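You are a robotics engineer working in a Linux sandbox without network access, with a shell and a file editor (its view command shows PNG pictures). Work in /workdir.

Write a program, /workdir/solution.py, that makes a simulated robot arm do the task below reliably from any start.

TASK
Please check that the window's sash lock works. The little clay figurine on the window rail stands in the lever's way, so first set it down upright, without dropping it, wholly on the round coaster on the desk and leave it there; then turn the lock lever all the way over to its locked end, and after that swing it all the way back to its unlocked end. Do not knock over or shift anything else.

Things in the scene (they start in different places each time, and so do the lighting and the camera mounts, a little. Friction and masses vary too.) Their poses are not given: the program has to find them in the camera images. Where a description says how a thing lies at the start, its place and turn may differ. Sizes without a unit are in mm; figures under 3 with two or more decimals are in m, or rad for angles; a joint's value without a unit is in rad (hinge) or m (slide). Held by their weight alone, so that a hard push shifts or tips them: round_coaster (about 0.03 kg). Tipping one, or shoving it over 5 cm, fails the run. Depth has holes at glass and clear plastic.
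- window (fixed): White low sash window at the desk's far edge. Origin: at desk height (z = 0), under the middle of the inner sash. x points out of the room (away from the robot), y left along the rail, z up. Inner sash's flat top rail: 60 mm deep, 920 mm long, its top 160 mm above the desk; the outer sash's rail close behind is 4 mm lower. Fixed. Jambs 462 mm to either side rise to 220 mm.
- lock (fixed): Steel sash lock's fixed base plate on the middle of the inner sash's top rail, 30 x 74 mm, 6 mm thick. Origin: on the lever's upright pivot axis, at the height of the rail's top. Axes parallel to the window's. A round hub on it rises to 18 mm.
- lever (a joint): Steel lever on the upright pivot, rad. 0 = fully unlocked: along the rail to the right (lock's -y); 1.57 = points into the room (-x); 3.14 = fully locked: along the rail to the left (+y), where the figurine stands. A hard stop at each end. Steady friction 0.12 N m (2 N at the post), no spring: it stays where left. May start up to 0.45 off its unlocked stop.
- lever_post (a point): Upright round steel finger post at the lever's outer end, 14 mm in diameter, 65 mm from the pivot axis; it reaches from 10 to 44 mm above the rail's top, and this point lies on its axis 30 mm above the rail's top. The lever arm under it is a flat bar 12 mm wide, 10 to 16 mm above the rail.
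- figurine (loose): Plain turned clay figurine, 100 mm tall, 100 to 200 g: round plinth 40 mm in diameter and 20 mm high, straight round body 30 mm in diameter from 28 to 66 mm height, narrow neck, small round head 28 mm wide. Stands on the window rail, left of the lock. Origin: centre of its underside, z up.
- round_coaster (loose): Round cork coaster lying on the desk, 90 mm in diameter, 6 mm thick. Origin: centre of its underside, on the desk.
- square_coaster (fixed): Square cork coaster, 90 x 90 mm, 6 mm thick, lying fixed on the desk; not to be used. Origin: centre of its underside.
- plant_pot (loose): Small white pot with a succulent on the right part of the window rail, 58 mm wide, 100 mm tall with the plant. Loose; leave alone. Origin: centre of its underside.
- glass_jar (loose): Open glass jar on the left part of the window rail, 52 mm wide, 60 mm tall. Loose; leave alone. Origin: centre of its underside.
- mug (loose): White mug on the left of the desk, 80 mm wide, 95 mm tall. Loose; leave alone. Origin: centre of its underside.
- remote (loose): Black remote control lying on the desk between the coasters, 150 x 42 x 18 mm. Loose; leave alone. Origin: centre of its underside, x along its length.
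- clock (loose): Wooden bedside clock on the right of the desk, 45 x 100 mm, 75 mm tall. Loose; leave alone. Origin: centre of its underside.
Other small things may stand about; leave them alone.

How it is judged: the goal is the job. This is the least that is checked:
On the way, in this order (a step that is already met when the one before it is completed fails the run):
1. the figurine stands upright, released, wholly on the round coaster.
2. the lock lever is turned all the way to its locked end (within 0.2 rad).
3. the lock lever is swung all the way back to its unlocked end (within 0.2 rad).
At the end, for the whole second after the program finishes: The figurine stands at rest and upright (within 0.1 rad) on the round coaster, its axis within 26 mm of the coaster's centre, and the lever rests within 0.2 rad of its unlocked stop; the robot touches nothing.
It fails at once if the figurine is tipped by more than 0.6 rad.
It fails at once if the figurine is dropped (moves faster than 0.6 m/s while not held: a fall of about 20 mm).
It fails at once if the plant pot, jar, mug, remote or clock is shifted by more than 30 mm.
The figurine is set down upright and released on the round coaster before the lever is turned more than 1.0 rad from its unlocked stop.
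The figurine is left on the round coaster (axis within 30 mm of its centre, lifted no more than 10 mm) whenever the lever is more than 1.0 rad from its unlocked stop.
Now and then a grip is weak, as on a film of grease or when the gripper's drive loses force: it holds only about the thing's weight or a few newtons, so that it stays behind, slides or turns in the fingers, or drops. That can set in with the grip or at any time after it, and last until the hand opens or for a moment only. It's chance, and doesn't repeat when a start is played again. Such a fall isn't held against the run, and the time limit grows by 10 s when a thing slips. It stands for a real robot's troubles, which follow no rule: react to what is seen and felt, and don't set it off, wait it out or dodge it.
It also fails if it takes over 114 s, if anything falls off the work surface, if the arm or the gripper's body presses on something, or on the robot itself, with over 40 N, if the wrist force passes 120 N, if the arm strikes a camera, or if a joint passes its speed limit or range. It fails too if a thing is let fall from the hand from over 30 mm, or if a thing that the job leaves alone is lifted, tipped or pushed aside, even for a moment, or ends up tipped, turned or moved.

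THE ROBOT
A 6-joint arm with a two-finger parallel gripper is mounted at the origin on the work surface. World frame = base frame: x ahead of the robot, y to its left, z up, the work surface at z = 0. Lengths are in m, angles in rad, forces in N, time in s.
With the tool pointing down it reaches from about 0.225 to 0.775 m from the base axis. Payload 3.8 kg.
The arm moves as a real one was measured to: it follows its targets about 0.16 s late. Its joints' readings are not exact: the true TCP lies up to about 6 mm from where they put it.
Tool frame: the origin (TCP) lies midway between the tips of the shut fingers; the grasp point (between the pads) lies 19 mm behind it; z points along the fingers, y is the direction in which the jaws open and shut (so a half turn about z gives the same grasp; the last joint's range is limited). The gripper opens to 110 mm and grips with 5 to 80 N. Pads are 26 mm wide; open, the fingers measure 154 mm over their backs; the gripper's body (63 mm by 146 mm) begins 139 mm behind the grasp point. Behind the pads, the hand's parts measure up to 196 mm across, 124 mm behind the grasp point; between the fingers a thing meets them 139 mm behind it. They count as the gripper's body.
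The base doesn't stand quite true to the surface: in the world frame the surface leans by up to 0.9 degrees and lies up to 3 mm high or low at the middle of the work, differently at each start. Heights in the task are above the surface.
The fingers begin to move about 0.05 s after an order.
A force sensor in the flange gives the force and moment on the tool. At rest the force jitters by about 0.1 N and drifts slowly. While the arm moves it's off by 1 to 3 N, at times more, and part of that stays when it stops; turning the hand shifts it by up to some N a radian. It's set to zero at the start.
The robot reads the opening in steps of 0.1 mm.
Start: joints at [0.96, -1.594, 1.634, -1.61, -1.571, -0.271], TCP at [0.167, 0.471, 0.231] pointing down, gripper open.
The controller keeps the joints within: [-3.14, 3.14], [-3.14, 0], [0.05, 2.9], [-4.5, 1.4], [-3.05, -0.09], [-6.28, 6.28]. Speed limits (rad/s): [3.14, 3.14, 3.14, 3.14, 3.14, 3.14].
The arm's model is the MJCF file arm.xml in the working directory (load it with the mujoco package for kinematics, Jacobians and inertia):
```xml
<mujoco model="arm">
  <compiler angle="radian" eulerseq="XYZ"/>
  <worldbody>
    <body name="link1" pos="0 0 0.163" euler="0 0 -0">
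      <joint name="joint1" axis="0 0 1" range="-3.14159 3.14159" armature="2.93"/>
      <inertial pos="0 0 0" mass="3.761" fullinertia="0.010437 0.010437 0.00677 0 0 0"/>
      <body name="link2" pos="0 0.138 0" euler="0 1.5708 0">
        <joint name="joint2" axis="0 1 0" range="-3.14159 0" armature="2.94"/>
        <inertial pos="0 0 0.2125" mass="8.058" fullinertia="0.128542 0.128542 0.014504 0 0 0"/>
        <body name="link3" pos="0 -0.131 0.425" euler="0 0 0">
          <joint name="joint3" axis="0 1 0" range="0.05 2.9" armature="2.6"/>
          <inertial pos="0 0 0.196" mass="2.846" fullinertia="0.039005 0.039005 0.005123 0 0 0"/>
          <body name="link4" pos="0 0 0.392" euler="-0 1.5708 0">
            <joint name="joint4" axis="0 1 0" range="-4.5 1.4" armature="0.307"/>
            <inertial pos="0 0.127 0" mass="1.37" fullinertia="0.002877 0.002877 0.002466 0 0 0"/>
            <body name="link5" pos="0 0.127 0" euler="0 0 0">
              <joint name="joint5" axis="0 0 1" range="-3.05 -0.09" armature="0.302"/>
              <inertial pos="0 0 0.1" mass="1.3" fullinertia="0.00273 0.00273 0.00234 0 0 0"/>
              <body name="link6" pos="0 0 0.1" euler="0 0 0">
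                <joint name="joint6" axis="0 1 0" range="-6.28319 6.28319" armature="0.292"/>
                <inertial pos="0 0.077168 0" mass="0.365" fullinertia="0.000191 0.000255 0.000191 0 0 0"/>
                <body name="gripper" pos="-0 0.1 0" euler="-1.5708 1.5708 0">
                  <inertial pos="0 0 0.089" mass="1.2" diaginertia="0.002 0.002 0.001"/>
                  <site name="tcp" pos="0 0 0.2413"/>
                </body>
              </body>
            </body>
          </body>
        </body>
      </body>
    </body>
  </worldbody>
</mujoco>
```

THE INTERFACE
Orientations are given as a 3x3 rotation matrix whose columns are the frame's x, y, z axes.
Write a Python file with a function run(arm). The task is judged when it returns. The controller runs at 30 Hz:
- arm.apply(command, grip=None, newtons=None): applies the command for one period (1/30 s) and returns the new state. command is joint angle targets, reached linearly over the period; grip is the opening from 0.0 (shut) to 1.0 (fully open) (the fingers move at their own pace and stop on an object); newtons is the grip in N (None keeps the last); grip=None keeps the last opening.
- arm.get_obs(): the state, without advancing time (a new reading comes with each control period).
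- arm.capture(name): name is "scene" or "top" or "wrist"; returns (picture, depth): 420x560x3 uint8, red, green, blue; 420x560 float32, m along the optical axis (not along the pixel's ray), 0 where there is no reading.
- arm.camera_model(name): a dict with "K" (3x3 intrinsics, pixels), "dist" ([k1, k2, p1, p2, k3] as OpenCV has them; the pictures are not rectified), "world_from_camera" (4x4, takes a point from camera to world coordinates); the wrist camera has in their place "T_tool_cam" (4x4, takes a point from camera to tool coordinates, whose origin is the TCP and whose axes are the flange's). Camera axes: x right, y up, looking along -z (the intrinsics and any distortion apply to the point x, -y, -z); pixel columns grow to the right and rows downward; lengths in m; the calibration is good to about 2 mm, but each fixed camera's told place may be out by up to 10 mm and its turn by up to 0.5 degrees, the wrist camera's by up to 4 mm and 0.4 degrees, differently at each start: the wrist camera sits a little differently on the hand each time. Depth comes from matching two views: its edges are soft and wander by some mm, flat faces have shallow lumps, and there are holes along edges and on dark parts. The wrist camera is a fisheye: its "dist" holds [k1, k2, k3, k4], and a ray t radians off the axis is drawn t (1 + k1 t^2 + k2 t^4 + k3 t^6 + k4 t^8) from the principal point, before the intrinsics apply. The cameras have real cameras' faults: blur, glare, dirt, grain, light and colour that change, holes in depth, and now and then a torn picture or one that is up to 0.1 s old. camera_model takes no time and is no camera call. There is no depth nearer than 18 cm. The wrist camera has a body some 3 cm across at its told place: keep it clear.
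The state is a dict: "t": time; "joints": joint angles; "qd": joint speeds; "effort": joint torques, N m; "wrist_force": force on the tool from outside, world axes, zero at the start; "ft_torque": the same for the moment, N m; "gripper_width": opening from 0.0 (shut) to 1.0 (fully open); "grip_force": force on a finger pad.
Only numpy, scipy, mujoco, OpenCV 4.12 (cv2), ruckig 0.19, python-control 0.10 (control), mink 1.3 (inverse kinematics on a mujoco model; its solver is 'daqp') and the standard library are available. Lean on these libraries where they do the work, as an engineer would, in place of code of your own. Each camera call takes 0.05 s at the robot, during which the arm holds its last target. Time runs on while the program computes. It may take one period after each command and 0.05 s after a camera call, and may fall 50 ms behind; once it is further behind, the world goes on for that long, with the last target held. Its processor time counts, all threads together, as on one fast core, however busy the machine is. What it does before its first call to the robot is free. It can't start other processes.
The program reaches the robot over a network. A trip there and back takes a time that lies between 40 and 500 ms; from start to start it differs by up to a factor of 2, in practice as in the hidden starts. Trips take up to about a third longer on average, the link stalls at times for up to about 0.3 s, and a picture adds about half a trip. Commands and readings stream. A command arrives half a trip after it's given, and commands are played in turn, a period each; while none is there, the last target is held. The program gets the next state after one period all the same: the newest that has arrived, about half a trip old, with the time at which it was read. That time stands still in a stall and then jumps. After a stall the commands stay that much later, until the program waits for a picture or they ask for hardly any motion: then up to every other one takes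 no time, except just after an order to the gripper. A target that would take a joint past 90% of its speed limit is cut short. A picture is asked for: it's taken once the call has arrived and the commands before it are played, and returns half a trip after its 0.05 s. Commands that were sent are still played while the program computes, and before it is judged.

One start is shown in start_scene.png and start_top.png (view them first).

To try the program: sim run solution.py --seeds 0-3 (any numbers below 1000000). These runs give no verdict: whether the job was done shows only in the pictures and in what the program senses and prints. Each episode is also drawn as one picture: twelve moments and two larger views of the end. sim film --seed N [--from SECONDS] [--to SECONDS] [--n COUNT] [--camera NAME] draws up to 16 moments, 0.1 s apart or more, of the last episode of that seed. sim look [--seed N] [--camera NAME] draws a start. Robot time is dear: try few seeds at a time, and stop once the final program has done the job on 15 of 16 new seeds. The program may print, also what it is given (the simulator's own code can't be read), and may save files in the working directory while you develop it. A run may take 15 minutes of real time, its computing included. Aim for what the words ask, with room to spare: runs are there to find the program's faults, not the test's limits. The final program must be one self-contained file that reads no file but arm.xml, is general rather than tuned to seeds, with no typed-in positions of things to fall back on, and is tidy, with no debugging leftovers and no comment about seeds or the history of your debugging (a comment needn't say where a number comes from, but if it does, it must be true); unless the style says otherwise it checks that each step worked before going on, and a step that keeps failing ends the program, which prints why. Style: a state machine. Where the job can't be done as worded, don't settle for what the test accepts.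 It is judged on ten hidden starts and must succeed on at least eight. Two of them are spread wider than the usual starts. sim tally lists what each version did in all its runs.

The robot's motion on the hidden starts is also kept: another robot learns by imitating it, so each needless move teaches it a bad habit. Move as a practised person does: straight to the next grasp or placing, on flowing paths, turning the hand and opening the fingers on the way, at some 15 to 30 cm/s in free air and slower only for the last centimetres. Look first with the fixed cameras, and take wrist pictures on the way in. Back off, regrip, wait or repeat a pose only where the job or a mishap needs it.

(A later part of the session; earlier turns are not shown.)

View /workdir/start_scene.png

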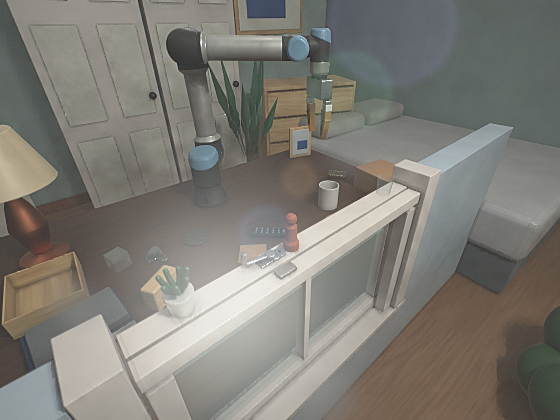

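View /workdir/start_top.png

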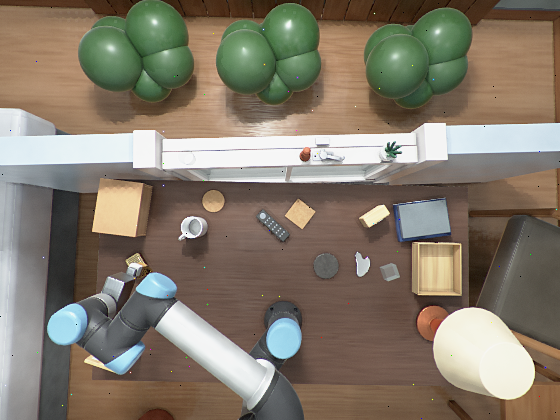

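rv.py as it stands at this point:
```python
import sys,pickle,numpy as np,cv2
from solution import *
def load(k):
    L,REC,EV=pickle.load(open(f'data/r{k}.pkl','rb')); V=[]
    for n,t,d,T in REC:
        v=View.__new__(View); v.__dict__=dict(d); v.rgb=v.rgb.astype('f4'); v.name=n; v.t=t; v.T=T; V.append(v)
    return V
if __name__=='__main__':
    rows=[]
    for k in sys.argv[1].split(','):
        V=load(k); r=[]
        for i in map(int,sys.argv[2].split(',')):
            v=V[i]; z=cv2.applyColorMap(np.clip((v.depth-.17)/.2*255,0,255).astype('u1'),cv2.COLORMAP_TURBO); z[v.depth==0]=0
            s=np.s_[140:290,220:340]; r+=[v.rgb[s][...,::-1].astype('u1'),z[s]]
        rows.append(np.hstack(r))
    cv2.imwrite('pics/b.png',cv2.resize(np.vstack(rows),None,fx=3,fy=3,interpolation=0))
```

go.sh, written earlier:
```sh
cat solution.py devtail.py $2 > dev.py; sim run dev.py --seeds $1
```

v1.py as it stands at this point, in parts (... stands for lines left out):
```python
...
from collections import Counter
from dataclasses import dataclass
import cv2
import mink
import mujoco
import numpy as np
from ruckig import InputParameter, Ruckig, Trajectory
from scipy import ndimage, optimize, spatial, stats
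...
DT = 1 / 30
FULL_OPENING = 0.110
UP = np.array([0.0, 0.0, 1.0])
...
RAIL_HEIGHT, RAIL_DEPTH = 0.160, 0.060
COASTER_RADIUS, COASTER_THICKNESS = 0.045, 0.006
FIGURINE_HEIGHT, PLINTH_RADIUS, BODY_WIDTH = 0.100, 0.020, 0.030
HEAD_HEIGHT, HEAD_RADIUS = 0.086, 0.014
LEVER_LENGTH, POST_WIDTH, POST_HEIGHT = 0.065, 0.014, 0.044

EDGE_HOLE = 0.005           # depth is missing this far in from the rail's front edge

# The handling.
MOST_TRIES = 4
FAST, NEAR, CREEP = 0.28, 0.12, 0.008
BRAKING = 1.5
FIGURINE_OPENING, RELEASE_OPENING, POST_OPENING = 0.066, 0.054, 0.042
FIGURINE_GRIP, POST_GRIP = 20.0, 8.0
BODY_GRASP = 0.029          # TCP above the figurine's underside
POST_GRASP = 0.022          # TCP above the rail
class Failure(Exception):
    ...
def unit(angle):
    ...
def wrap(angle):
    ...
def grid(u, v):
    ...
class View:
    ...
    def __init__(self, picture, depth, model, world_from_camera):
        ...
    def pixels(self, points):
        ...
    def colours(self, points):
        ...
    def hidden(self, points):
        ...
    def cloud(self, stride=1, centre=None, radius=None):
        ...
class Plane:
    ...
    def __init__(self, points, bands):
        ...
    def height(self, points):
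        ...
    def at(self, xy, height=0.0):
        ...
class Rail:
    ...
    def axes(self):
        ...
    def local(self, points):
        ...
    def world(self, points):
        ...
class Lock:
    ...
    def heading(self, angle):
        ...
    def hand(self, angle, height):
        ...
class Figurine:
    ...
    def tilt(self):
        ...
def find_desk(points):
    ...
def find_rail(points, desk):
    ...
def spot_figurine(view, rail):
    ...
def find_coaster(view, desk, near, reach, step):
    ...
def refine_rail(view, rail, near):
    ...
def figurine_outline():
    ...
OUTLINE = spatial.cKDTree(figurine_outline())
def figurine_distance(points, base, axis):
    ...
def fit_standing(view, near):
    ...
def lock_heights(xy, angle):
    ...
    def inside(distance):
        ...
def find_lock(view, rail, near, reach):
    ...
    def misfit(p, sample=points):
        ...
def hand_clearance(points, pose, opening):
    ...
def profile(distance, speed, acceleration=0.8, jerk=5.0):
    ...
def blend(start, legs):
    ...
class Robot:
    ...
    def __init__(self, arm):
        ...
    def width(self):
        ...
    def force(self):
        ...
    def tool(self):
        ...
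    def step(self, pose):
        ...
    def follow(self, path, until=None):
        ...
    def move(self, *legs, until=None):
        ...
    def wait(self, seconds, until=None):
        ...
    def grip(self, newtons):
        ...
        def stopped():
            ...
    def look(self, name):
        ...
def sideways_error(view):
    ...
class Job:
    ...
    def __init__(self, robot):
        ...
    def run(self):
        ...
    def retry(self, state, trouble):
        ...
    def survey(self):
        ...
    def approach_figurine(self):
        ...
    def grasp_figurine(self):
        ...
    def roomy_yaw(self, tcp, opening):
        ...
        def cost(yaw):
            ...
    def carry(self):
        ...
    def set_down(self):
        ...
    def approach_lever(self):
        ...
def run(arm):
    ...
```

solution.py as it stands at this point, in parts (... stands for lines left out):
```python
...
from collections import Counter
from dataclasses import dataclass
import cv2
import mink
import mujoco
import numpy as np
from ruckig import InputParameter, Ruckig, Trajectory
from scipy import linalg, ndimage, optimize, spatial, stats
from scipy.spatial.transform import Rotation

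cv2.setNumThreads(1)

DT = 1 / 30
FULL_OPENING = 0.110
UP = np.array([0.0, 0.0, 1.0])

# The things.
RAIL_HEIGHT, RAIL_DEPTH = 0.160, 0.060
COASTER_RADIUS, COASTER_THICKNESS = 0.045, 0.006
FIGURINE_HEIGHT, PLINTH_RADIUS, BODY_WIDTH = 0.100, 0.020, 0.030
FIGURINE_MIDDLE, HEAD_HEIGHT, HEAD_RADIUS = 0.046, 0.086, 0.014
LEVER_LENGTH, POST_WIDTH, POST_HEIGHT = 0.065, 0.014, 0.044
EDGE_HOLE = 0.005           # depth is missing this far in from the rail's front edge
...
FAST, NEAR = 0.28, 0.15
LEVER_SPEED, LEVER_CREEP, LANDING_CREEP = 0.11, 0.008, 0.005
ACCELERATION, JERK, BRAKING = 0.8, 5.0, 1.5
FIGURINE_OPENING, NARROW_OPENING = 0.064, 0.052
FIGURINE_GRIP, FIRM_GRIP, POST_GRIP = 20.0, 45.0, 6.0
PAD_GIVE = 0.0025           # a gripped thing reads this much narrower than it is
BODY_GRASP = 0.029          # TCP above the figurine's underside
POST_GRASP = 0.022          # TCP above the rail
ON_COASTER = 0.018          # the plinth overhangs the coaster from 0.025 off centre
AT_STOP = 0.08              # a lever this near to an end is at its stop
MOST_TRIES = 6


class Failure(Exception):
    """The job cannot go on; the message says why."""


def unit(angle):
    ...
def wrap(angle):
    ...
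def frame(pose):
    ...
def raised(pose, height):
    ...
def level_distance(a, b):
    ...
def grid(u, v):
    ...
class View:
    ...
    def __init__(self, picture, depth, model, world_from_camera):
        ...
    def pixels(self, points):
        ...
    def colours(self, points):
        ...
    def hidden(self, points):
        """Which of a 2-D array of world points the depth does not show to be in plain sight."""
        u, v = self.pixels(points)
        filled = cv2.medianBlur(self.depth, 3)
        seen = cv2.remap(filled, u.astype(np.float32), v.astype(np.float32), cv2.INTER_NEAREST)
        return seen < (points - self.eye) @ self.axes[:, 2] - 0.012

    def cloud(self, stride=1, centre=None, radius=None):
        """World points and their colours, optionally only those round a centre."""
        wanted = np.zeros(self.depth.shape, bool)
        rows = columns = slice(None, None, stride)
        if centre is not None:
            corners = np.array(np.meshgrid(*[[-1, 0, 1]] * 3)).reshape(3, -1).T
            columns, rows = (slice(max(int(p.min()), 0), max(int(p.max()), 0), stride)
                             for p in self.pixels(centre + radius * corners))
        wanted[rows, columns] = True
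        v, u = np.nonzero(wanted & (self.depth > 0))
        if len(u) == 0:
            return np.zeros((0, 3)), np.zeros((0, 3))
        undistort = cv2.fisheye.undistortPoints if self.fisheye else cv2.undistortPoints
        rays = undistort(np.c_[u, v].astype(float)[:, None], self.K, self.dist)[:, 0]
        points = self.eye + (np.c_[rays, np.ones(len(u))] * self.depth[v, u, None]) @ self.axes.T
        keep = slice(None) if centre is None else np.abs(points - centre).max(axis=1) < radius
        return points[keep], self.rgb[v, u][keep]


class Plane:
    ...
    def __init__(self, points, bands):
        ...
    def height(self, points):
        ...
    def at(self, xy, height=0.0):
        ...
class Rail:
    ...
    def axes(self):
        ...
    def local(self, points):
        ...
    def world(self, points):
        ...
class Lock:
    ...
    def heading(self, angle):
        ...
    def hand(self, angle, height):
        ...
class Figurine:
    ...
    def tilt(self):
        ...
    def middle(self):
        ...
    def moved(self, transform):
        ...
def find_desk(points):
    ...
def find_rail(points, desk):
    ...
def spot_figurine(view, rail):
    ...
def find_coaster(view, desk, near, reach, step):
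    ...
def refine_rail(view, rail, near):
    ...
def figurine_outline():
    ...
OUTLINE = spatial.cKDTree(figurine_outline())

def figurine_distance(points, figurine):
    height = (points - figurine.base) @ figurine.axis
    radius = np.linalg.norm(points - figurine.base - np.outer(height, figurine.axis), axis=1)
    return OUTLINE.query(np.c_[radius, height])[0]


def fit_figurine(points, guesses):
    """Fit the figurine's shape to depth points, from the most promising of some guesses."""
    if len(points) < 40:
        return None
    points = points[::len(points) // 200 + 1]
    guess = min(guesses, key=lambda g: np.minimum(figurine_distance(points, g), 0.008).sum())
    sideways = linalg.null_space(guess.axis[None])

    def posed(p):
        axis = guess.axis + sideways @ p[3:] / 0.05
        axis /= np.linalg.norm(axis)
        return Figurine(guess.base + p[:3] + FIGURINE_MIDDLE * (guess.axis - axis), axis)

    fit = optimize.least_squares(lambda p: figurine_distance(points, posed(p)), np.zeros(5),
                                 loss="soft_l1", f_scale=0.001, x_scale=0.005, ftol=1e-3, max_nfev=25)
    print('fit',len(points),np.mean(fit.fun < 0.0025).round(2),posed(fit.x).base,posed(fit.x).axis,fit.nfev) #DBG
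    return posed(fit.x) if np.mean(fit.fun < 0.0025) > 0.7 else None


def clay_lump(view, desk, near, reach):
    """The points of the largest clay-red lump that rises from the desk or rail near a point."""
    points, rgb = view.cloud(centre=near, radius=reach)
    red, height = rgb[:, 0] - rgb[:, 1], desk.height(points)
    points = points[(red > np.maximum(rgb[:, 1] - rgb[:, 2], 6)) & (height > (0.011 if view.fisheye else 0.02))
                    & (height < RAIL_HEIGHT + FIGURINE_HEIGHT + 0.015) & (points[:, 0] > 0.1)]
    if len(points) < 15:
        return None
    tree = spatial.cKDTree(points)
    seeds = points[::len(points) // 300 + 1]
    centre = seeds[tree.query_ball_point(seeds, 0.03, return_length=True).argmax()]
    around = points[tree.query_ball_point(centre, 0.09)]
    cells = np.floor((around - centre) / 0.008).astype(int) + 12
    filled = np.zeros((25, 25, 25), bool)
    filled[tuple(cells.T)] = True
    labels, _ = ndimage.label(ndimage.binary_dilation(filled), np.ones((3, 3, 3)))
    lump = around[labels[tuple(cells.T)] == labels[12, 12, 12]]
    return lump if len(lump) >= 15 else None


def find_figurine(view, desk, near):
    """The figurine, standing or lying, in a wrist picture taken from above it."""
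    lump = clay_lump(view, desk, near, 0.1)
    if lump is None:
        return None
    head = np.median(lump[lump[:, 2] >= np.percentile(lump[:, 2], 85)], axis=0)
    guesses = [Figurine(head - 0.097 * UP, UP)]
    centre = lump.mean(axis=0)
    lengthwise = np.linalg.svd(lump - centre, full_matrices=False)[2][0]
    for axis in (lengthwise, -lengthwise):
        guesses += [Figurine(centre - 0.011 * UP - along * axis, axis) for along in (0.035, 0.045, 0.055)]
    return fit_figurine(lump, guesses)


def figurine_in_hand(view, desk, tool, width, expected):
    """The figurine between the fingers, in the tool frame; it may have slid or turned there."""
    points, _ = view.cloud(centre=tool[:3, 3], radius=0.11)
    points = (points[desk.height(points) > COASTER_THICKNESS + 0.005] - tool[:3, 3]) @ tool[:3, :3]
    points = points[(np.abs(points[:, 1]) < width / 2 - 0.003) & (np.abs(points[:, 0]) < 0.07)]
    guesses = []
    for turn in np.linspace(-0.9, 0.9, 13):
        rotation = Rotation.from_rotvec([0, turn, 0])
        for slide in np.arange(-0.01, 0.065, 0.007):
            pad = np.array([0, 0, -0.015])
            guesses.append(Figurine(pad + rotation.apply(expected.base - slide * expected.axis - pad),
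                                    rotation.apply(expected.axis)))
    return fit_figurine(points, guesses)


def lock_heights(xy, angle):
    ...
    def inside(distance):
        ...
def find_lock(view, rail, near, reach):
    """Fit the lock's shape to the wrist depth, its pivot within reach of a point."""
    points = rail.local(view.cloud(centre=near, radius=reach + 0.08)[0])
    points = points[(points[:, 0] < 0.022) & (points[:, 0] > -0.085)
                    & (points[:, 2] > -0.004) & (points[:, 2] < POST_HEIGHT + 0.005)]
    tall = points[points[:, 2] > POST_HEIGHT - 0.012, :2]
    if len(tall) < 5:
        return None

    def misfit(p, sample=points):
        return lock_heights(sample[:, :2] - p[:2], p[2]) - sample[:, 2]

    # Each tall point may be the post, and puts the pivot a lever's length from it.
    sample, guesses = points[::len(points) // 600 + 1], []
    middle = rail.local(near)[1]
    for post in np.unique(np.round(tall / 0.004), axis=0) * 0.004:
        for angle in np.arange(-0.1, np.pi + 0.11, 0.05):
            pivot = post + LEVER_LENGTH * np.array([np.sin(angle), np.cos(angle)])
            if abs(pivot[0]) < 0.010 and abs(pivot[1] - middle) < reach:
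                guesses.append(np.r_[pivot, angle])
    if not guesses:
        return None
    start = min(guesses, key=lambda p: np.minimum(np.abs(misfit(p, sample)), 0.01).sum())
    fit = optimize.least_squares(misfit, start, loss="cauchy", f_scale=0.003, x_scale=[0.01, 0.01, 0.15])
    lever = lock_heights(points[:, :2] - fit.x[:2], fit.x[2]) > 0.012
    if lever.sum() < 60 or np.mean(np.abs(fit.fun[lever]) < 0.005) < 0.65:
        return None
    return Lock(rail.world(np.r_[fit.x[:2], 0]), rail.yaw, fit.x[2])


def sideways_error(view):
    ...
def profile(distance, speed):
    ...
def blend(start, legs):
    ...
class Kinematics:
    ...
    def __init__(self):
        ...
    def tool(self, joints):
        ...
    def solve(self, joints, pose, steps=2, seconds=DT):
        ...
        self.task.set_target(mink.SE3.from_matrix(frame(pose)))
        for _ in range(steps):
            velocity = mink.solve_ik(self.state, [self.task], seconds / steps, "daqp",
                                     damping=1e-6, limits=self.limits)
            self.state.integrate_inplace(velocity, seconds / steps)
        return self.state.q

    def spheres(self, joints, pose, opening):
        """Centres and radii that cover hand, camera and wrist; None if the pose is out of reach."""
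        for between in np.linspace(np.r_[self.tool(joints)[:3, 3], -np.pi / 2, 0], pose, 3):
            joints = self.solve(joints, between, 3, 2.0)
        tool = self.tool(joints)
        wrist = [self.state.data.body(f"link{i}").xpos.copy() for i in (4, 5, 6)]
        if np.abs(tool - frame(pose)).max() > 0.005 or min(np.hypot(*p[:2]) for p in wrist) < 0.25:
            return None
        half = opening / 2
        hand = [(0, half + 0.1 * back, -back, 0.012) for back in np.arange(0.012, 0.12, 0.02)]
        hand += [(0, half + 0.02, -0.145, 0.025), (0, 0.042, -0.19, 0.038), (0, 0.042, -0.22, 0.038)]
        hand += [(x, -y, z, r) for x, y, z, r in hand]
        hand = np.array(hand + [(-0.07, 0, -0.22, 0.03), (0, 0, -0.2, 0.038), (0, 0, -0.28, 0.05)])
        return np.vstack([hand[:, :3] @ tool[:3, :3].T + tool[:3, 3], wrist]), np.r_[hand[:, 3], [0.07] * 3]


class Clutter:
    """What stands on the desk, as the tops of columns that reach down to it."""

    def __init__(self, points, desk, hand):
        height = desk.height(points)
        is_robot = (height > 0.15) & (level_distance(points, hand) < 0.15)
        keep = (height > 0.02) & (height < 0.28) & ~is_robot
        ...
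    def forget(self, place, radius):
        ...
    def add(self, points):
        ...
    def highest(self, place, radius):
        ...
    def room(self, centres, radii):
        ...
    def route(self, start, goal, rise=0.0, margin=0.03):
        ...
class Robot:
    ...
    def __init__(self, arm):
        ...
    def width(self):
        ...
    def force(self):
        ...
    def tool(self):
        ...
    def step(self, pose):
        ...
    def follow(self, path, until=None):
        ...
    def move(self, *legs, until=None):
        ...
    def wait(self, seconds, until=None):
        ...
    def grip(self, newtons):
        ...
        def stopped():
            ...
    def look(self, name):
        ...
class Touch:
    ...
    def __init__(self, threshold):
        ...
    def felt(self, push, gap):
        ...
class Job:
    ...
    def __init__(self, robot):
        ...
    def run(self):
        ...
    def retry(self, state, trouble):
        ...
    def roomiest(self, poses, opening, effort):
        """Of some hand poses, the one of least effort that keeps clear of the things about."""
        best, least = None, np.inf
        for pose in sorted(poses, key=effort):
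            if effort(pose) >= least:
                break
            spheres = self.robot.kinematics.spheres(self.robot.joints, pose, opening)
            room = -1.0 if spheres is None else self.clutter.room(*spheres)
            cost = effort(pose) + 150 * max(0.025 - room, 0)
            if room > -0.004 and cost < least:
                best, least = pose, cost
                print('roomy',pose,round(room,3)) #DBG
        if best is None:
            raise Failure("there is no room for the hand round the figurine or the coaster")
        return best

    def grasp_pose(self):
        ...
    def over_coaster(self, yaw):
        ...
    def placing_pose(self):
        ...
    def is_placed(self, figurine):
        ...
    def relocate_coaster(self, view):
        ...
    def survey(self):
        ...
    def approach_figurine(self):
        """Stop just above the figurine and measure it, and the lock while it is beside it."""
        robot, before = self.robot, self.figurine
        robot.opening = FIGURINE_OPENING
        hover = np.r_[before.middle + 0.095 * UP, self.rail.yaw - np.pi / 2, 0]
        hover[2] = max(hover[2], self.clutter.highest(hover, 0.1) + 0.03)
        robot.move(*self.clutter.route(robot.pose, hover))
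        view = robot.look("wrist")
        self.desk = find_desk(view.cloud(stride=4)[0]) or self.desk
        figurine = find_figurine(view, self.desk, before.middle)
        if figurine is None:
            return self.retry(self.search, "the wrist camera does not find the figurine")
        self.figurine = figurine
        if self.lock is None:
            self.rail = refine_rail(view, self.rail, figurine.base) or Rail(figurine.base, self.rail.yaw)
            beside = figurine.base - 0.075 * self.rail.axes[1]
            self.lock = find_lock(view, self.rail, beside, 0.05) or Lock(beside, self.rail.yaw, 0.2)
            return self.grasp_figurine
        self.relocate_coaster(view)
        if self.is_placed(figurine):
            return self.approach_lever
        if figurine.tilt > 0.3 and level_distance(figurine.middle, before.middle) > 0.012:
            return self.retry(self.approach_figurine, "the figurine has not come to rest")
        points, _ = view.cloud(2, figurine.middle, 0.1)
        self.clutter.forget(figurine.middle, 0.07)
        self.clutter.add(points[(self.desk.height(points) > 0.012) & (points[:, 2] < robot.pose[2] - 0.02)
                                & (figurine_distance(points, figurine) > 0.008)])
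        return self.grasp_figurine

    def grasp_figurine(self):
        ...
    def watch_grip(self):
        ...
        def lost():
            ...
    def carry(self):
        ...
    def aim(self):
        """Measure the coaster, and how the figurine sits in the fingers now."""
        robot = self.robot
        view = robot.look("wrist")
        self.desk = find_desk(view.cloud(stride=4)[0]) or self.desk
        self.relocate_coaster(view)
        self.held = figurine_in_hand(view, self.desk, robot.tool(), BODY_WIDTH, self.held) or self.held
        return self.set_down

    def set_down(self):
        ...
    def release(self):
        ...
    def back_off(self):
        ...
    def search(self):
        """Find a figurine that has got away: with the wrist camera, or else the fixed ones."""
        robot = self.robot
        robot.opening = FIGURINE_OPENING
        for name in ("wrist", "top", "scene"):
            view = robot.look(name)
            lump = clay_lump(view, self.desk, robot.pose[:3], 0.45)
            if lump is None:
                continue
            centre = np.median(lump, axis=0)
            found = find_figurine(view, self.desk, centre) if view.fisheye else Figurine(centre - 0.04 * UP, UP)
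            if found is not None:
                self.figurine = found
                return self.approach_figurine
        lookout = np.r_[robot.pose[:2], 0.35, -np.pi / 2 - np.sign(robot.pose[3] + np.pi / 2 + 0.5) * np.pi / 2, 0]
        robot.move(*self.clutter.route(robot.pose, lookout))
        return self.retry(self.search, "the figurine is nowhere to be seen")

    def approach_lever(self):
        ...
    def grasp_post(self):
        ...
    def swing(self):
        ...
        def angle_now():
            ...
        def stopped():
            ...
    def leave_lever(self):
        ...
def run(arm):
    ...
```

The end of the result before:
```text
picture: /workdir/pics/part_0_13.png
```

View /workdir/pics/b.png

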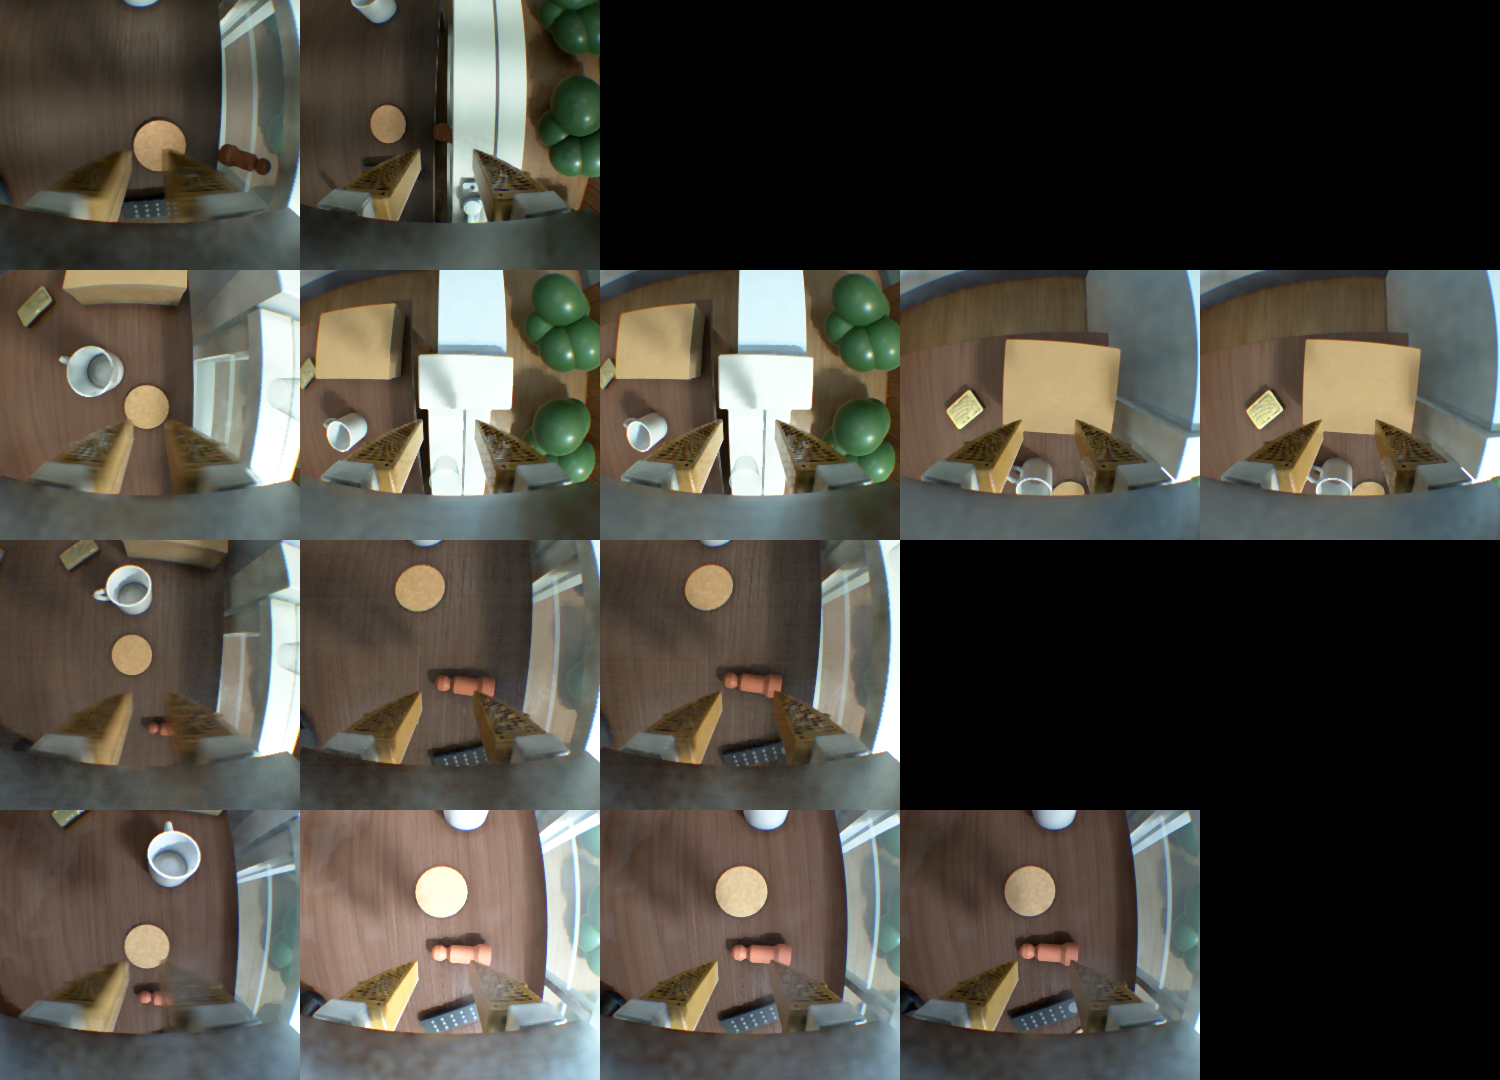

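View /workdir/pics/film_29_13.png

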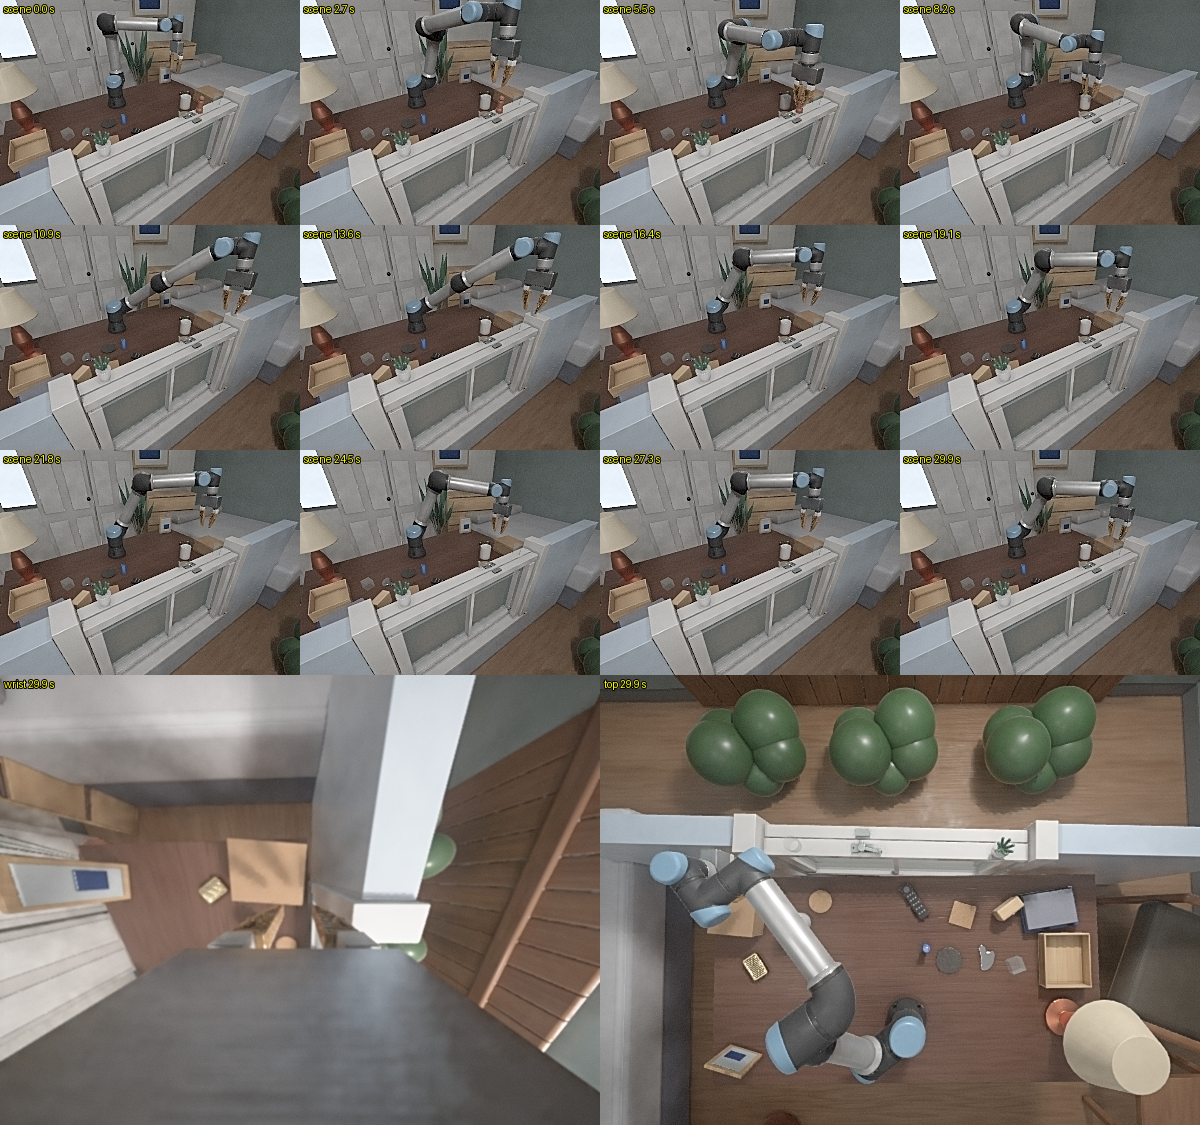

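```bash
cd /workdir; cat > ed.py <<'E'
s=open('solution.py').read()
def rep(a,b):
    global s
    assert a in s,a
    s=s.replace(a,b)
def between(a,b,new):
    global s
    i=s.index(a); j=s.index(b,i); s=s[:i]+new+s[j:]
def save(): open('solution.py','w').write(s)
E
python - <<'E'
exec(open('ed.py').read())
between('    def cloud(self','        if len(u) == 0','''    def clay(self):
        """The pixels in clay-red patches; wood, cork and the fingers are more yellow than red."""
        red, green, blue = cv2.split(self.rgb)
        mask = np.uint8(red - green > np.maximum(green - blue, 6))
        return cv2.morphologyEx(mask, cv2.MORPH_OPEN, np.ones((3, 3))) > 0

    def cloud(self, stride=1, centre=None, radius=None, mask=True):
        """World points from the depth, optionally only those in a cube or of some pixels."""
        wanted = np.zeros(self.depth.shape, bool)
        rows = columns = slice(None, None, stride)
        if centre is not None:
            corners = np.array(np.meshgrid(*[[-1, 0, 1]] * 3)).reshape(3, -1).T
            columns, rows = (slice(max(int(p.min()), 0), max(int(p.max()), 0), stride)
                             for p in self.pixels(centre + radius * corners))
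        wanted[rows, columns] = True
        v, u = np.nonzero(wanted & (self.depth > 0) & mask)
''')
rep("return np.zeros((0, 3)), np.zeros((0, 3))","return np.zeros((0, 3))")
rep('''        keep = slice(None) if centre is None else np.abs(points - centre).max(axis=1) < radius
        return points[keep], self.rgb[v, u][keep]
''','''        return points if centre is None else points[np.abs(points - centre).max(axis=1) < radius]
''')
import re
s=re.sub(r'points, _ = (\w+)\.cloud',r'points = \1.cloud',s)
s=s.replace("cloud(stride=4)[0]","cloud(stride=4)").replace("reach + 0.08)[0]","reach + 0.08)")
between('def fit_figurine','    if len(points) < 15:','''def fit_figurine(points, guesses):
    """Fit the figurine's shape to depth points, starting from the most promising guess.

    Returns the figurine and the share of the points that lie on it.
    """
    if len(points) < 60:
        return None, 0.0
    points = points[::len(points) // 200 + 1]
    guess = min(guesses, key=lambda g: np.minimum(figurine_distance(points, g), 0.008).sum())
    sideways = linalg.null_space(guess.axis[None])

    def posed(p):
        axis = guess.axis + sideways @ p[3:] / FIGURINE_MIDDLE
        axis /= np.linalg.norm(axis)
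        return Figurine(guess.middle + p[:3] - FIGURINE_MIDDLE * axis, axis)

    fit = optimize.least_squares(lambda p: figurine_distance(points, posed(p)), np.zeros(5),
                                 loss="soft_l1", f_scale=0.001, x_scale=0.005, ftol=1e-3, max_nfev=25)
    print('fit',len(points),np.mean(fit.fun < 0.002).round(2),posed(fit.x).base,posed(fit.x).axis,fit.nfev) #DBG
    return posed(fit.x), np.mean(fit.fun < 0.002)


def clay_lump(view, desk, near, reach):
    """The points of the largest clay-red lump that rises from the desk or rail near a point."""
    points = view.cloud(centre=near, radius=reach, mask=view.clay())
    height, distance = desk.height(points), np.hypot(points[:, 0], points[:, 1])
    points = points[(height > (0.011 if view.fisheye else 0.02)) & (height < RAIL_HEIGHT + FIGURINE_HEIGHT + 0.015)
                    & (distance > REACH[0]) & (distance < REACH[1])]
''')
between("    guesses = [Figurine(head","def figurine_in_hand",'''    fits = [fit_figurine(lump, [Figurine(head - 0.097 * UP, UP)])]
    if fits[0][1] < 0.8 or fits[0][0].tilt > 0.15:
        centre = lump.mean(axis=0)
        lengthwise = np.linalg.svd(lump - centre, full_matrices=False)[2][0]
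        fits += [fit_figurine(lump, [Figurine(centre - 0.011 * UP - along * axis, axis)
                                     for along in np.arange(0.025, 0.08, 0.005)])
                 for axis in (lengthwise, -lengthwise)]
    figurine, share = max(fits, key=lambda fit: fit[1])
    return figurine if share > 0.7 else None


''')
rep('''rotation.apply(expected.axis)))
    return fit_figurine(points, guesses)''','''rotation.apply(expected.axis)))
    figurine, share = fit_figurine(points, guesses)
    return figurine if share > 0.65 else None''')
rep("FULL_OPENING = 0.110\n","FULL_OPENING = 0.110\nREACH = (0.225, 0.775)\n")
rep("MOST_TRIES = 6","MOST_TRIES = 4")
between("    def spheres(","class Clutter",'''    def spheres(self, joints, start, pose, opening):
        """Centres and radii that cover hand, camera and wrist at a pose reached from a start.

        None if the pose is out of reach, or too near to the desk or to the arm itself.
        """
        for between in np.linspace(start, pose, 4)[1:]:
            joints = self.solve(joints, between, 4, 2.0)
        tool = self.tool(joints)
        shoulder, elbow, *wrist = (self.state.data.body(f"link{i}").xpos.copy() for i in range(2, 7))
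        half = opening / 2
        hand = [(0, half + 0.1 * back, -back, 0.012) for back in np.arange(0.012, 0.12, 0.02)]
        hand += [(0, half + 0.02, -0.145, 0.025), (0, 0.042, -0.19, 0.038), (0, 0.042, -0.22, 0.038)]
        hand += [(x, -y, z, r) for x, y, z, r in hand]
        hand = np.array(hand + [(-0.07, 0, -0.22, 0.03), (0, 0, -0.2, 0.038), (0, 0, -0.28, 0.05)])
        centres = np.vstack([hand[:, :3] @ tool[:3, :3].T + tool[:3, 3], wrist])
        radii = np.r_[hand[:, 3], [0.065] * 3]

        upper_arm = shoulder + np.outer(np.linspace(0, 0.425, 9), self.state.data.body("link2").xmat[2::3])
        column = np.outer(np.linspace(0, 0.18, 4), UP)
        to_arm = spatial.distance.cdist(centres, np.vstack([upper_arm, column])).min(axis=1) - radii
        to_forearm = spatial.distance.cdist(centres[:-4], np.linspace(elbow, wrist[0], 9)).min(axis=1) - radii[:-4]
        if (np.abs(tool - frame(pose)).max() > 0.005 or to_arm.min() < 0.08 or to_forearm.min() < 0.06
                or (centres[:, 2] - radii)[radii > 0.02].min() < 0.015):
            return None
        return centres, radii


''')
rep("spheres(self.robot.joints, pose","spheres(self.robot.joints, self.robot.pose, pose")
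between("        points = view.cloud(2, figurine.middle","        return self.grasp_figurine",'''        if figurine.middle[2] < RAIL_HEIGHT:
            points = view.cloud(2, figurine.middle, 0.1)
            shadow = np.linspace(figurine.base, figurine.base + FIGURINE_HEIGHT * figurine.axis, 10)
            apart = spatial.distance.cdist(points[:, :2], shadow[:, :2]).min(axis=1) > PLINTH_RADIUS + 0.006
            self.clutter.add(points[apart & (self.desk.height(points) > 0.012) & (points[:, 2] < hover[2] - 0.02)])
''')
save()
E
cat > t5.py <<'E'
from rv import *
import time
np.set_printoptions(precision=3,suppress=True)
class A:
    def get_obs(s): return dict(joints=np.array([0,-1.5,1.6,-1.6,-1.57,-1.6]),t=0)
for k in (10,11,12):
    V=load(k); P=V[0].cloud(2); desk=find_desk(P); J=Job(Robot(A())); J.clutter=Clutter(P,desk,np.array([.167,.471])); J.coaster=find_coaster(V[0],desk,np.zeros(3),.7,.003)
    for v in V[2:]:
        if v.name=='wrist': desk=find_desk(v.cloud(4)) or desk
        l=clay_lump(v,desk,v.T[:3,3],.45); print(k,v.name,None if l is None else (len(l),l.mean(0)))
        if l is not None and v.fisheye: F=find_figurine(v,desk,np.median(l,0))
    if k<12:
        J.figurine=F; t=time.time(); g=J.grasp_pose(); J.held=F.moved(np.linalg.inv(frame(g)))
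        for p in np.linspace(J.robot.pose,g,6): J.robot.joints=J.robot.kinematics.solve(J.robot.joints,p,4,2.)
        J.robot.pose=g; print('q',J.robot.joints); J.placing_pose(); print(time.time()-t)
E
python t5.py
```

```text
coaster 0.97 0.45 1.0 [0.351 0.258 0.011]
10 wrist (307, array([0.356, 0.156, 0.026]))
fit 154 0.78 [ 0.283  0.154 -0.001] [ 0.97  -0.021  0.242] 17
fit 154 0.78 [ 0.283  0.153 -0.001] [ 0.97  -0.018  0.241] 5
fit 154 0.86 [0.425 0.148 0.023] [-0.995  0.049 -0.086] 6
10 wrist (772, array([0.389, 0.151, 0.037]))
fit 193 0.25 [0.336 0.141 0.007] [0.85  0.105 0.516] 9
fit 193 0.57 [0.331 0.149 0.005] [ 0.95  -0.041  0.308] 5
fit 193 0.82 [0.426 0.14  0.026] [-0.984  0.133 -0.12 ] 8
10 wrist (1041, array([0.382, 0.15 , 0.035]))
fit 174 0.63 [0.331 0.149 0.004] [ 0.951 -0.025  0.309] 16
fit 174 0.64 [0.331 0.149 0.004] [ 0.95  -0.028  0.311] 6
fit 174 0.86 [0.426 0.141 0.026] [-0.984  0.134 -0.121] 7
10 wrist (1028, array([0.383, 0.15 , 0.033]))
fit 172 0.63 [0.427 0.143 0.021] [-0.996  0.088  0.001] 21
fit 172 0.59 [0.331 0.152 0.005] [ 0.953 -0.075  0.295] 4
fit 172 0.88 [0.427 0.141 0.025] [-0.986  0.135 -0.099] 5
roomy [ 0.385  0.147  0.012 -0.136  0.501] 0.044
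q [ 0.15  -1.746  2.686 -2.994 -1.707 -2.889]
roomy [ 0.346  0.265  0.053 -0.922 -1.169] -0.003
roomy [ 0.346  0.251  0.053  0.911 -1.169] 0.007
roomy [ 0.348  0.266  0.053 -1.183 -1.169] 0.056
0.06792306900024414
coaster 0.97 0.55 1.0 [0.336 0.333 0.013]
11 wrist (219, array([0.402, 0.165, 0.024]))
fit 110 0.2 [ 0.397  0.151 -0.066] [0.074 0.146 0.986] 7
fit 110 0.83 [ 0.334  0.167 -0.006] [ 0.957 -0.065  0.283] 8
fit 110 0.89 [0.475 0.158 0.022] [-0.992  0.058 -0.114] 6
11 wrist (945, array([0.431, 0.163, 0.03 ]))
fit 189 0.61 [0.478 0.158 0.018] [-1.     0.007  0.003] 25
fit 189 0.69 [0.382 0.159 0.002] [0.951 0.01  0.308] 5
fit 189 0.92 [0.478 0.154 0.023] [-0.99   0.084 -0.115] 7
11 wrist (976, array([0.435, 0.162, 0.031]))
fit 195 0.68 [0.477 0.158 0.019] [-1.     0.007  0.   ] 25
fit 195 0.68 [0.383 0.159 0.003] [0.952 0.012 0.307] 4
fit 195 0.94 [0.478 0.156 0.023] [-0.992  0.062 -0.109] 7
roomy [ 0.438  0.158  0.011 -0.062  0.672] 0.052
q [ 0.157 -1.476  2.706 -3.461 -1.706 -2.97 ]
roomy [ 0.328  0.333  0.054 -0.062 -1.008] -0.003
roomy [ 0.329  0.335  0.054 -0.324 -1.008] 0.002
roomy [ 0.33   0.337  0.054 -0.586 -1.008] 0.013
roomy [ 0.331  0.339  0.054 -0.847 -1.008] 0.028
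0.05937695503234863
coaster 0.81 0.44 1.0 [0.462 0.339 0.013]
12 wrist (24, array([0.214, 0.554, 0.022]))
12 wrist (38, array([0.393, 0.55 , 0.031]))
12 wrist (28, array([0.409, 0.549, 0.026]))
12 top (51, array([0.353, 0.622, 0.105]))
12 wrist (57, array([0.301, 0.594, 0.044]))
12 wrist (25, array([0.303, 0.606, 0.033]))
12 top (80, array([0.478, 0.553, 0.074]))
12 wrist (63, array([0.27 , 0.614, 0.029]))
fit 63 0.32 [0.258 0.637 0.016] [ 0.171 -0.924  0.343] 25
fit 63 0.25 [0.258 0.588 0.031] [0.408 0.905 0.125] 9
fit 63 0.32 [0.272 0.658 0.042] [-0.134 -0.961 -0.242] 10
12 wrist (79, array([0.273, 0.607, 0.032]))
fit 79 0.15 [0.255 0.635 0.022] [ 0.382 -0.856  0.347] 21
fit 79 0.14 [0.258 0.645 0.026] [ 0.228 -0.964  0.137] 11
fit 79 0.23 [0.26  0.58  0.038] [ 0.342  0.94  -0.009] 10
12 top (29, array([0.214, 0.592, 0.033]))
12 wrist (59, array([0.314, 0.593, 0.031]))
12 wrist (23, array([0.235, 0.619, 0.027]))
12 wrist (24, array([0.238, 0.618, 0.031]))
12 top (44, array([0.459, 0.553, 0.071]))
12 wrist (46, array([0.301, 0.577, 0.033]))
12 wrist (41, array([0.306, 0.581, 0.034]))
12 top (29, array([0.351, 0.39 , 0.059]))
12 wrist (69, array([0.261, 0.609, 0.028]))
fit 69 0.25 [0.277 0.565 0.015] [-0.331  0.927  0.174] 22
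fit 69 0.36 [0.251 0.565 0.04 ] [ 0.129  0.982 -0.134] 15
fit 69 0.3 [0.25  0.65  0.032] [ 0.172 -0.984  0.045] 14
```

```bash
cd /workdir; python - <<'E'
exec(open('ed.py').read())
rep('''    lump = clay_lump(view, desk, near, 0.1)
    if lump is None:
        return None
''','''    if near[2] > RAIL_HEIGHT:       # on the rail its height tells it, whatever the light
        points = view.cloud(centre=near, radius=0.075)
        lump = points[(desk.height(points) > RAIL_HEIGHT + 0.021) & (level_distance(points, near) < 0.055)]
    else:
        lump = clay_lump(view, desk, near, 0.1)
    if lump is None or len(lump) < 60:
        return None
''')
rep("[Figurine(head - 0.097 * UP, UP)]","[Figurine(head - height * UP, UP) for height in (0.097, 0.085, 0.07)]")
rep('''            found = find_figurine(view, self.desk, centre) if view.fisheye else Figurine(centre - 0.04 * UP, UP)
''','''            found = None
            if view.fisheye:
                found = find_figurine(view, self.desk, centre)
            elif self.clutter.highest(centre, 0.03) < centre[2] - 0.01:     # it was not there before
                found = Figurine(centre - FIGURINE_MIDDLE * UP, UP)
''')
save()
E
cat > drop.py <<'E'

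_s2=Robot.step; ST={'n':0,'x':.49-int.from_bytes(os.urandom(1))/255*.04}
def step2(self,pose):
    if EV[-1][0] in('carry','aim') and sum(e[0]=='carry' for e in EV)==1:
        if pose[0]<ST['x'] or ST['n'] or pose[2]<.13: ST['n']+=1
        if 0<ST['n']<8:
            if ST['n']==1: print('DROP',self.obs['t'],pose)
            o=self.opening; self.opening=.034; _s2(self,pose); self.opening=o; return
    _s2(self,pose)
Robot.step=step2
E
sh go.sh 14-17 drop.py
```

```text
seed 14: ran (35.11 s, 0.23 s of it while the program computed)
  peaks (forces smoothed over 0.04 s; joint_speed as a share of its limit): {'wrist_N': 22.84, 'joint_speed': 0.6}
  printed:
    coaster 0.97 0.55 1.0 [0.336  0.333  0.0131]
    fit 155 0.82 [0.6202 0.0631 0.1635] [-0.0234  0.0106  0.9997] 6
    roomy [ 0.336   0.333   0.0421 -1.5458  0.    ] 0.075
    DROP 7.3 [ 0.455   0.2197  0.2241 -1.5458  0.    ]
    8.1 s: the figurine slipped out of the fingers
    fit 161 0.7 [0.3974 0.2279 0.0151] [-0.9991 -0.0413  0.    ] 23
    fit 161 0.61 [ 0.2857  0.227  -0.0023] [ 0.9603 -0.0052  0.2788] 5
    fit 161 0.91 [0.3971 0.2258 0.0208] [-0.9924  0.0077 -0.1225] 7
    fit 199 0.57 [0.3158 0.2205 0.0052] [0.9557 0.0915 0.2797] 12
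    fit 199 0.65 [0.3044 0.2207 0.0009] [0.9446 0.0711 0.3205] 7
    fit 199 0.94 [0.3996 0.225  0.0218] [-0.9938 -0.0074 -0.1107] 7
    coaster 0.97 0.2 1.0 [ 0.006  -0.003  -0.0071]
    roomy [0.3595 0.2247 0.0097 0.0075 0.6727] 0.031
    roomy [ 0.3354  0.3338  0.0472 -0.5161 -1.009 ] 0.003
    roomy [ 0.3366  0.3353  0.0472 -0.7779 -1.009 ] 0.017
    roomy [ 0.3381  0.3366  0.0472 -1.0397 -1.009 ] 0.056
    coaster 0.19 0.19 0.26 [ 0.033  -0.0225 -0.0013]
    fit 199 0.97 [ 0.0411 -0.0002  0.0169] [-0.841   0.011  -0.5409] 5
    landed True -0.0013 -0.0037
    fit 180 0.96 [0.0391 0.     0.0153] [-0.8491 -0.0021 -0.5282] 4
    coaster 0.76 0.25 0.39 [ 0.0015 -0.0045  0.    ]
    placed [-0.0016  0.0042 -0.0011] 0.01523653462381985
    Lock(pivot=array([ 0.6242, -0.0044,  0.164 ]), yaw=np.float64(0.04920947174738896), angle=np.float64(0.0958069947562129))
    swing True 0.007 0.012363800904977375
    swing True -0.018 0.012363800904977375
    Lock(pivot=array([ 0.6235, -0.003 ,  0.1646]), yaw=np.float64(0.05034307189372907), angle=np.float64(-0.00020172724142408744))
    Done: the figurine stands on the coaster, and the lock was locked and unlocked.
    rec 15 survey@0.0 approach_figurine@0.0 grasp_figurine@3.9 carry@5.7 search@8.1 approach_figurine@8.8 grasp_figurine@10.5 carry@14.2 aim@17.9 set_down@18.5 release@20.3 approach_lever@21.1 grasp_post@25.2 swing@26.5 swing@29.2 leave_lever@32.1 approach_lever@32.2
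seed 15: ran (33.21 s, 0.35 s of it while the program computed)
  peaks (forces smoothed over 0.04 s; joint_speed as a share of its limit): {'wrist_N': 17.13, 'joint_speed': 0.6}
  printed:
    coaster 0.97 0.45 1.0 [0.351  0.258  0.0106]
    fit 166 0.85 [0.617  0.0065 0.1625] [-0.0021 -0.0067  1.    ] 5
    roomy [ 0.351   0.258   0.0396 -1.6308  0.    ] 0.104
    DROP 6.95 [ 0.4596  0.1552  0.223  -1.6308  0.    ]
    7.9 s: the figurine slipped out of the fingers
    fit 188 0.59 [0.4082 0.1754 0.0195] [-0.9495  0.3137  0.    ] 25
    fit 188 0.7 [0.3013 0.2053 0.0026] [ 0.9263 -0.2147  0.3097] 15
    fit 188 0.88 [0.3978 0.1823 0.0235] [-0.9655  0.2383 -0.1047] 6
    fit 177 0.63 [0.4005 0.1813 0.0217] [-0.9791  0.2033  0.0045] 25
    fit 177 0.63 [0.3056 0.2012 0.0057] [ 0.9392 -0.1784  0.2933] 5
    fit 177 0.88 [0.3996 0.1798 0.0253] [-0.9608  0.2561 -0.1059] 6
    coaster 0.94 0.19 1.0 [ 0.0015  0.     -0.0002]
    roomy [ 0.3596  0.1905  0.0125 -0.2605  0.5031] -0.001
    roomy [ 0.3583  0.1909  0.0119 -0.2605  0.3354] 0.008
    roomy [ 0.3481  0.2656  0.0543 -1.0459 -1.3415] 0.002
    roomy [ 0.3502  0.2665  0.0543 -1.3077 -1.3415] 0.021
    coaster 0.35 0.28 0.18 [ 0.003  -0.009  -0.0017]
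    fit 180 0.98 [ 0.0438 -0.0007  0.0024] [-0.9732  0.0225 -0.2287] 8
    landed True -0.0016 -0.0033
    fit 189 0.94 [ 0.0421 -0.0008  0.002 ] [-0.9735  0.0079 -0.2285] 5
    coaster 0.73 0.31 0.39 [ 0.    -0.009  0.   ]
    placed [ 0.0001  0.009  -0.0016] 0.007886649571552452
    Lock(pivot=array([ 0.6129, -0.0692,  0.1617]), yaw=np.float64(-0.06682682455668362), angle=np.float64(0.18470088524687725))
    swing True 0.011 0.012229411764705883
    swing True -0.031 0.012095022624434388
    Lock(pivot=array([ 0.613 , -0.0687,  0.1623]), yaw=np.float64(-0.06921278392805769), angle=np.float64(0.0010511689847438415))
    Done: the figurine stands on the coaster, and the lock was locked and unlocked.
    rec 14 survey@0.0 approach_figurine@0.0 grasp_figurine@3.8 carry@5.4 search@7.9 approach_figurine@8.6 grasp_figurine@10.0 carry@12.9 aim@16.6 set_down@17.1 release@18.8 approach_lever@19.4 grasp_post@23.6 swing@24.9 swing@27.5 leave_lever@30.4 approach_lever@30.5
seed 16: ran (34.93 s, 0.39 s of it while the program computed)
  peaks (forces smoothed over 0.04 s; joint_speed as a share of its limit): {'wrist_N': 21.27, 'joint_speed': 0.6}
  printed:
    coaster 0.81 0.44 1.0 [0.435  0.144  0.0016]
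    fit 160 0.81 [ 0.6112 -0.0689  0.1682] [-0.0159  0.0038  0.9999] 5
    roomy [ 0.435   0.144   0.0306 -1.5958  0.    ] 0.077
    DROP 7.475 [ 0.4564  0.1181  0.2228 -1.5958  0.    ]
    8.2 s: the figurine slipped out of the fingers
    fit 175 0.51 [0.3635 0.1975 0.0094] [ 0.7188 -0.5728  0.3941] 12
    fit 175 0.51 [0.3635 0.1975 0.0094] [ 0.7183 -0.5733  0.3942] 5
    fit 175 0.93 [0.4223 0.1484 0.0322] [-0.7431  0.6445 -0.1801] 7
    fit 176 0.62 [0.347  0.2076 0.0075] [ 0.7396 -0.5574  0.3771] 13
    fit 176 0.61 [0.3472 0.2074 0.0075] [ 0.7404 -0.557   0.3762] 5
    fit 176 0.86 [0.4216 0.1481 0.0352] [-0.7474  0.6385 -0.1836] 8
    coaster 0.91 0.22 0.57 [0.0075 0.009  0.0118]
    roomy [ 0.3916  0.1737  0.0199 -0.707   0.7022] 0.006
    roomy [ 0.4399  0.1604  0.055  -1.2305 -1.0533] 0.001
    roomy [ 0.4419  0.1608  0.055  -1.4923 -1.0533] 0.006
    roomy [ 0.4439  0.1607  0.055  -1.7541 -1.0533] 0.008
    roomy [ 0.4459  0.1601  0.055  -2.0159 -1.0533] 0.011
    coaster 0.25 0.23 0.18 [-0.0135  0.009  -0.0022]
    fit 200 1.0 [ 0.0386 -0.0005  0.0141] [-0.8642  0.0132 -0.503 ] 5
    landed True -0.0029 -0.0052
    fit 183 0.95 [0.0364 0.0001 0.0129] [-0.8649  0.0047 -0.5019] 4
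    coaster 0.66 0.26 0.38 [-0.0015 -0.0045  0.0001]
    placed [ 0.0011  0.0048 -0.0027] 0.004889147562707869
    Lock(pivot=array([ 0.6132, -0.1401,  0.1687]), yaw=np.float64(-0.020058789640712227), angle=np.float64(0.03964418461549608))
    swing True 0.012 0.012229411764705883
    swing True -0.021 0.012363800904977375
    Lock(pivot=array([ 0.6138, -0.1399,  0.1688]), yaw=np.float64(-0.028777031352951683), angle=np.float64(0.019424431173474678))
    Done: the figurine stands on the coaster, and the lock was locked and unlocked.
    rec 16 survey@0.0 approach_figurine@0.0 grasp_figurine@4.1 carry@5.8 search@8.2 approach_figurine@8.8 grasp_figurine@10.3 carry@13.8 aim@17.6 set_down@18.2 release@20.3 approach_lever@21.1 grasp_post@25.0 swing@26.3 swing@29.1 leave_lever@31.9 approach_lever@32.1
seed 17: ran (24.02 s, 0.16 s of it while the program computed)
  peaks (forces smoothed over 0.04 s; joint_speed as a share of its limit): {'wrist_N': 66.79, 'joint_speed': 0.6}
  printed:
    coaster 0.96 0.52 1.0 [ 0.456  -0.138   0.0075]
    fit 157 0.88 [ 0.6279 -0.0084  0.1665] [-0.0098 -0.0299  0.9995] 6
    roomy [ 0.456  -0.138   0.0365 -1.5958  0.    ] 0.058
    DROP 7.7 [ 0.456  -0.138   0.1284 -1.5958  0.    ]
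    coaster 0.87 0.15 0.63 [ 0.0135 -0.0045  0.0032]
    fit 190 0.6 [-0.0002  0.0013  0.0558] [-0.0297 -0.0188 -0.9994] 5
    landed True 0.0344 0.0015
    fit 178 0.88 [-0.0033 -0.0026  0.0308] [ 0.0121  0.0161 -0.9998] 16
    coaster 0.84 0.2 0.55 [0. 0. 0.]
    placed [ 0.0026  0.0032 -0.0003] 0.020153007662642098
    Lock(pivot=array([ 0.6263, -0.0674,  0.1669]), yaw=np.float64(-0.02409972903362073), angle=np.float64(0.2596443998219245))
    swing True -0.006 0.012498190045248868
    swing True -0.008 0.012095022624434388
    Lock(pivot=array([ 0.6254, -0.0672,  0.1674]), yaw=np.float64(-0.02521567394980677), angle=np.float64(0.013031179198332778))
    Done: the figurine stands on the coaster, and the lock was locked and unlocked.
    rec 13 survey@0.0 approach_figurine@0.0 grasp_figurine@4.0 carry@5.7 aim@8.2 set_down@10.3 release@11.0 approach_lever@11.8 grasp_post@14.2 swing@15.6 swing@18.1 leave_lever@21.0 approach_lever@21.1
seed 14 drawn, picture: /workdir/pics/film_33_14.png
seed 15 drawn, picture: /workdir/pics/film_33_15.png
seed 16 drawn, picture: /workdir/pics/film_33_16.png
seed 17 drawn, picture: /workdir/pics/film_33_17.png
4 run
```

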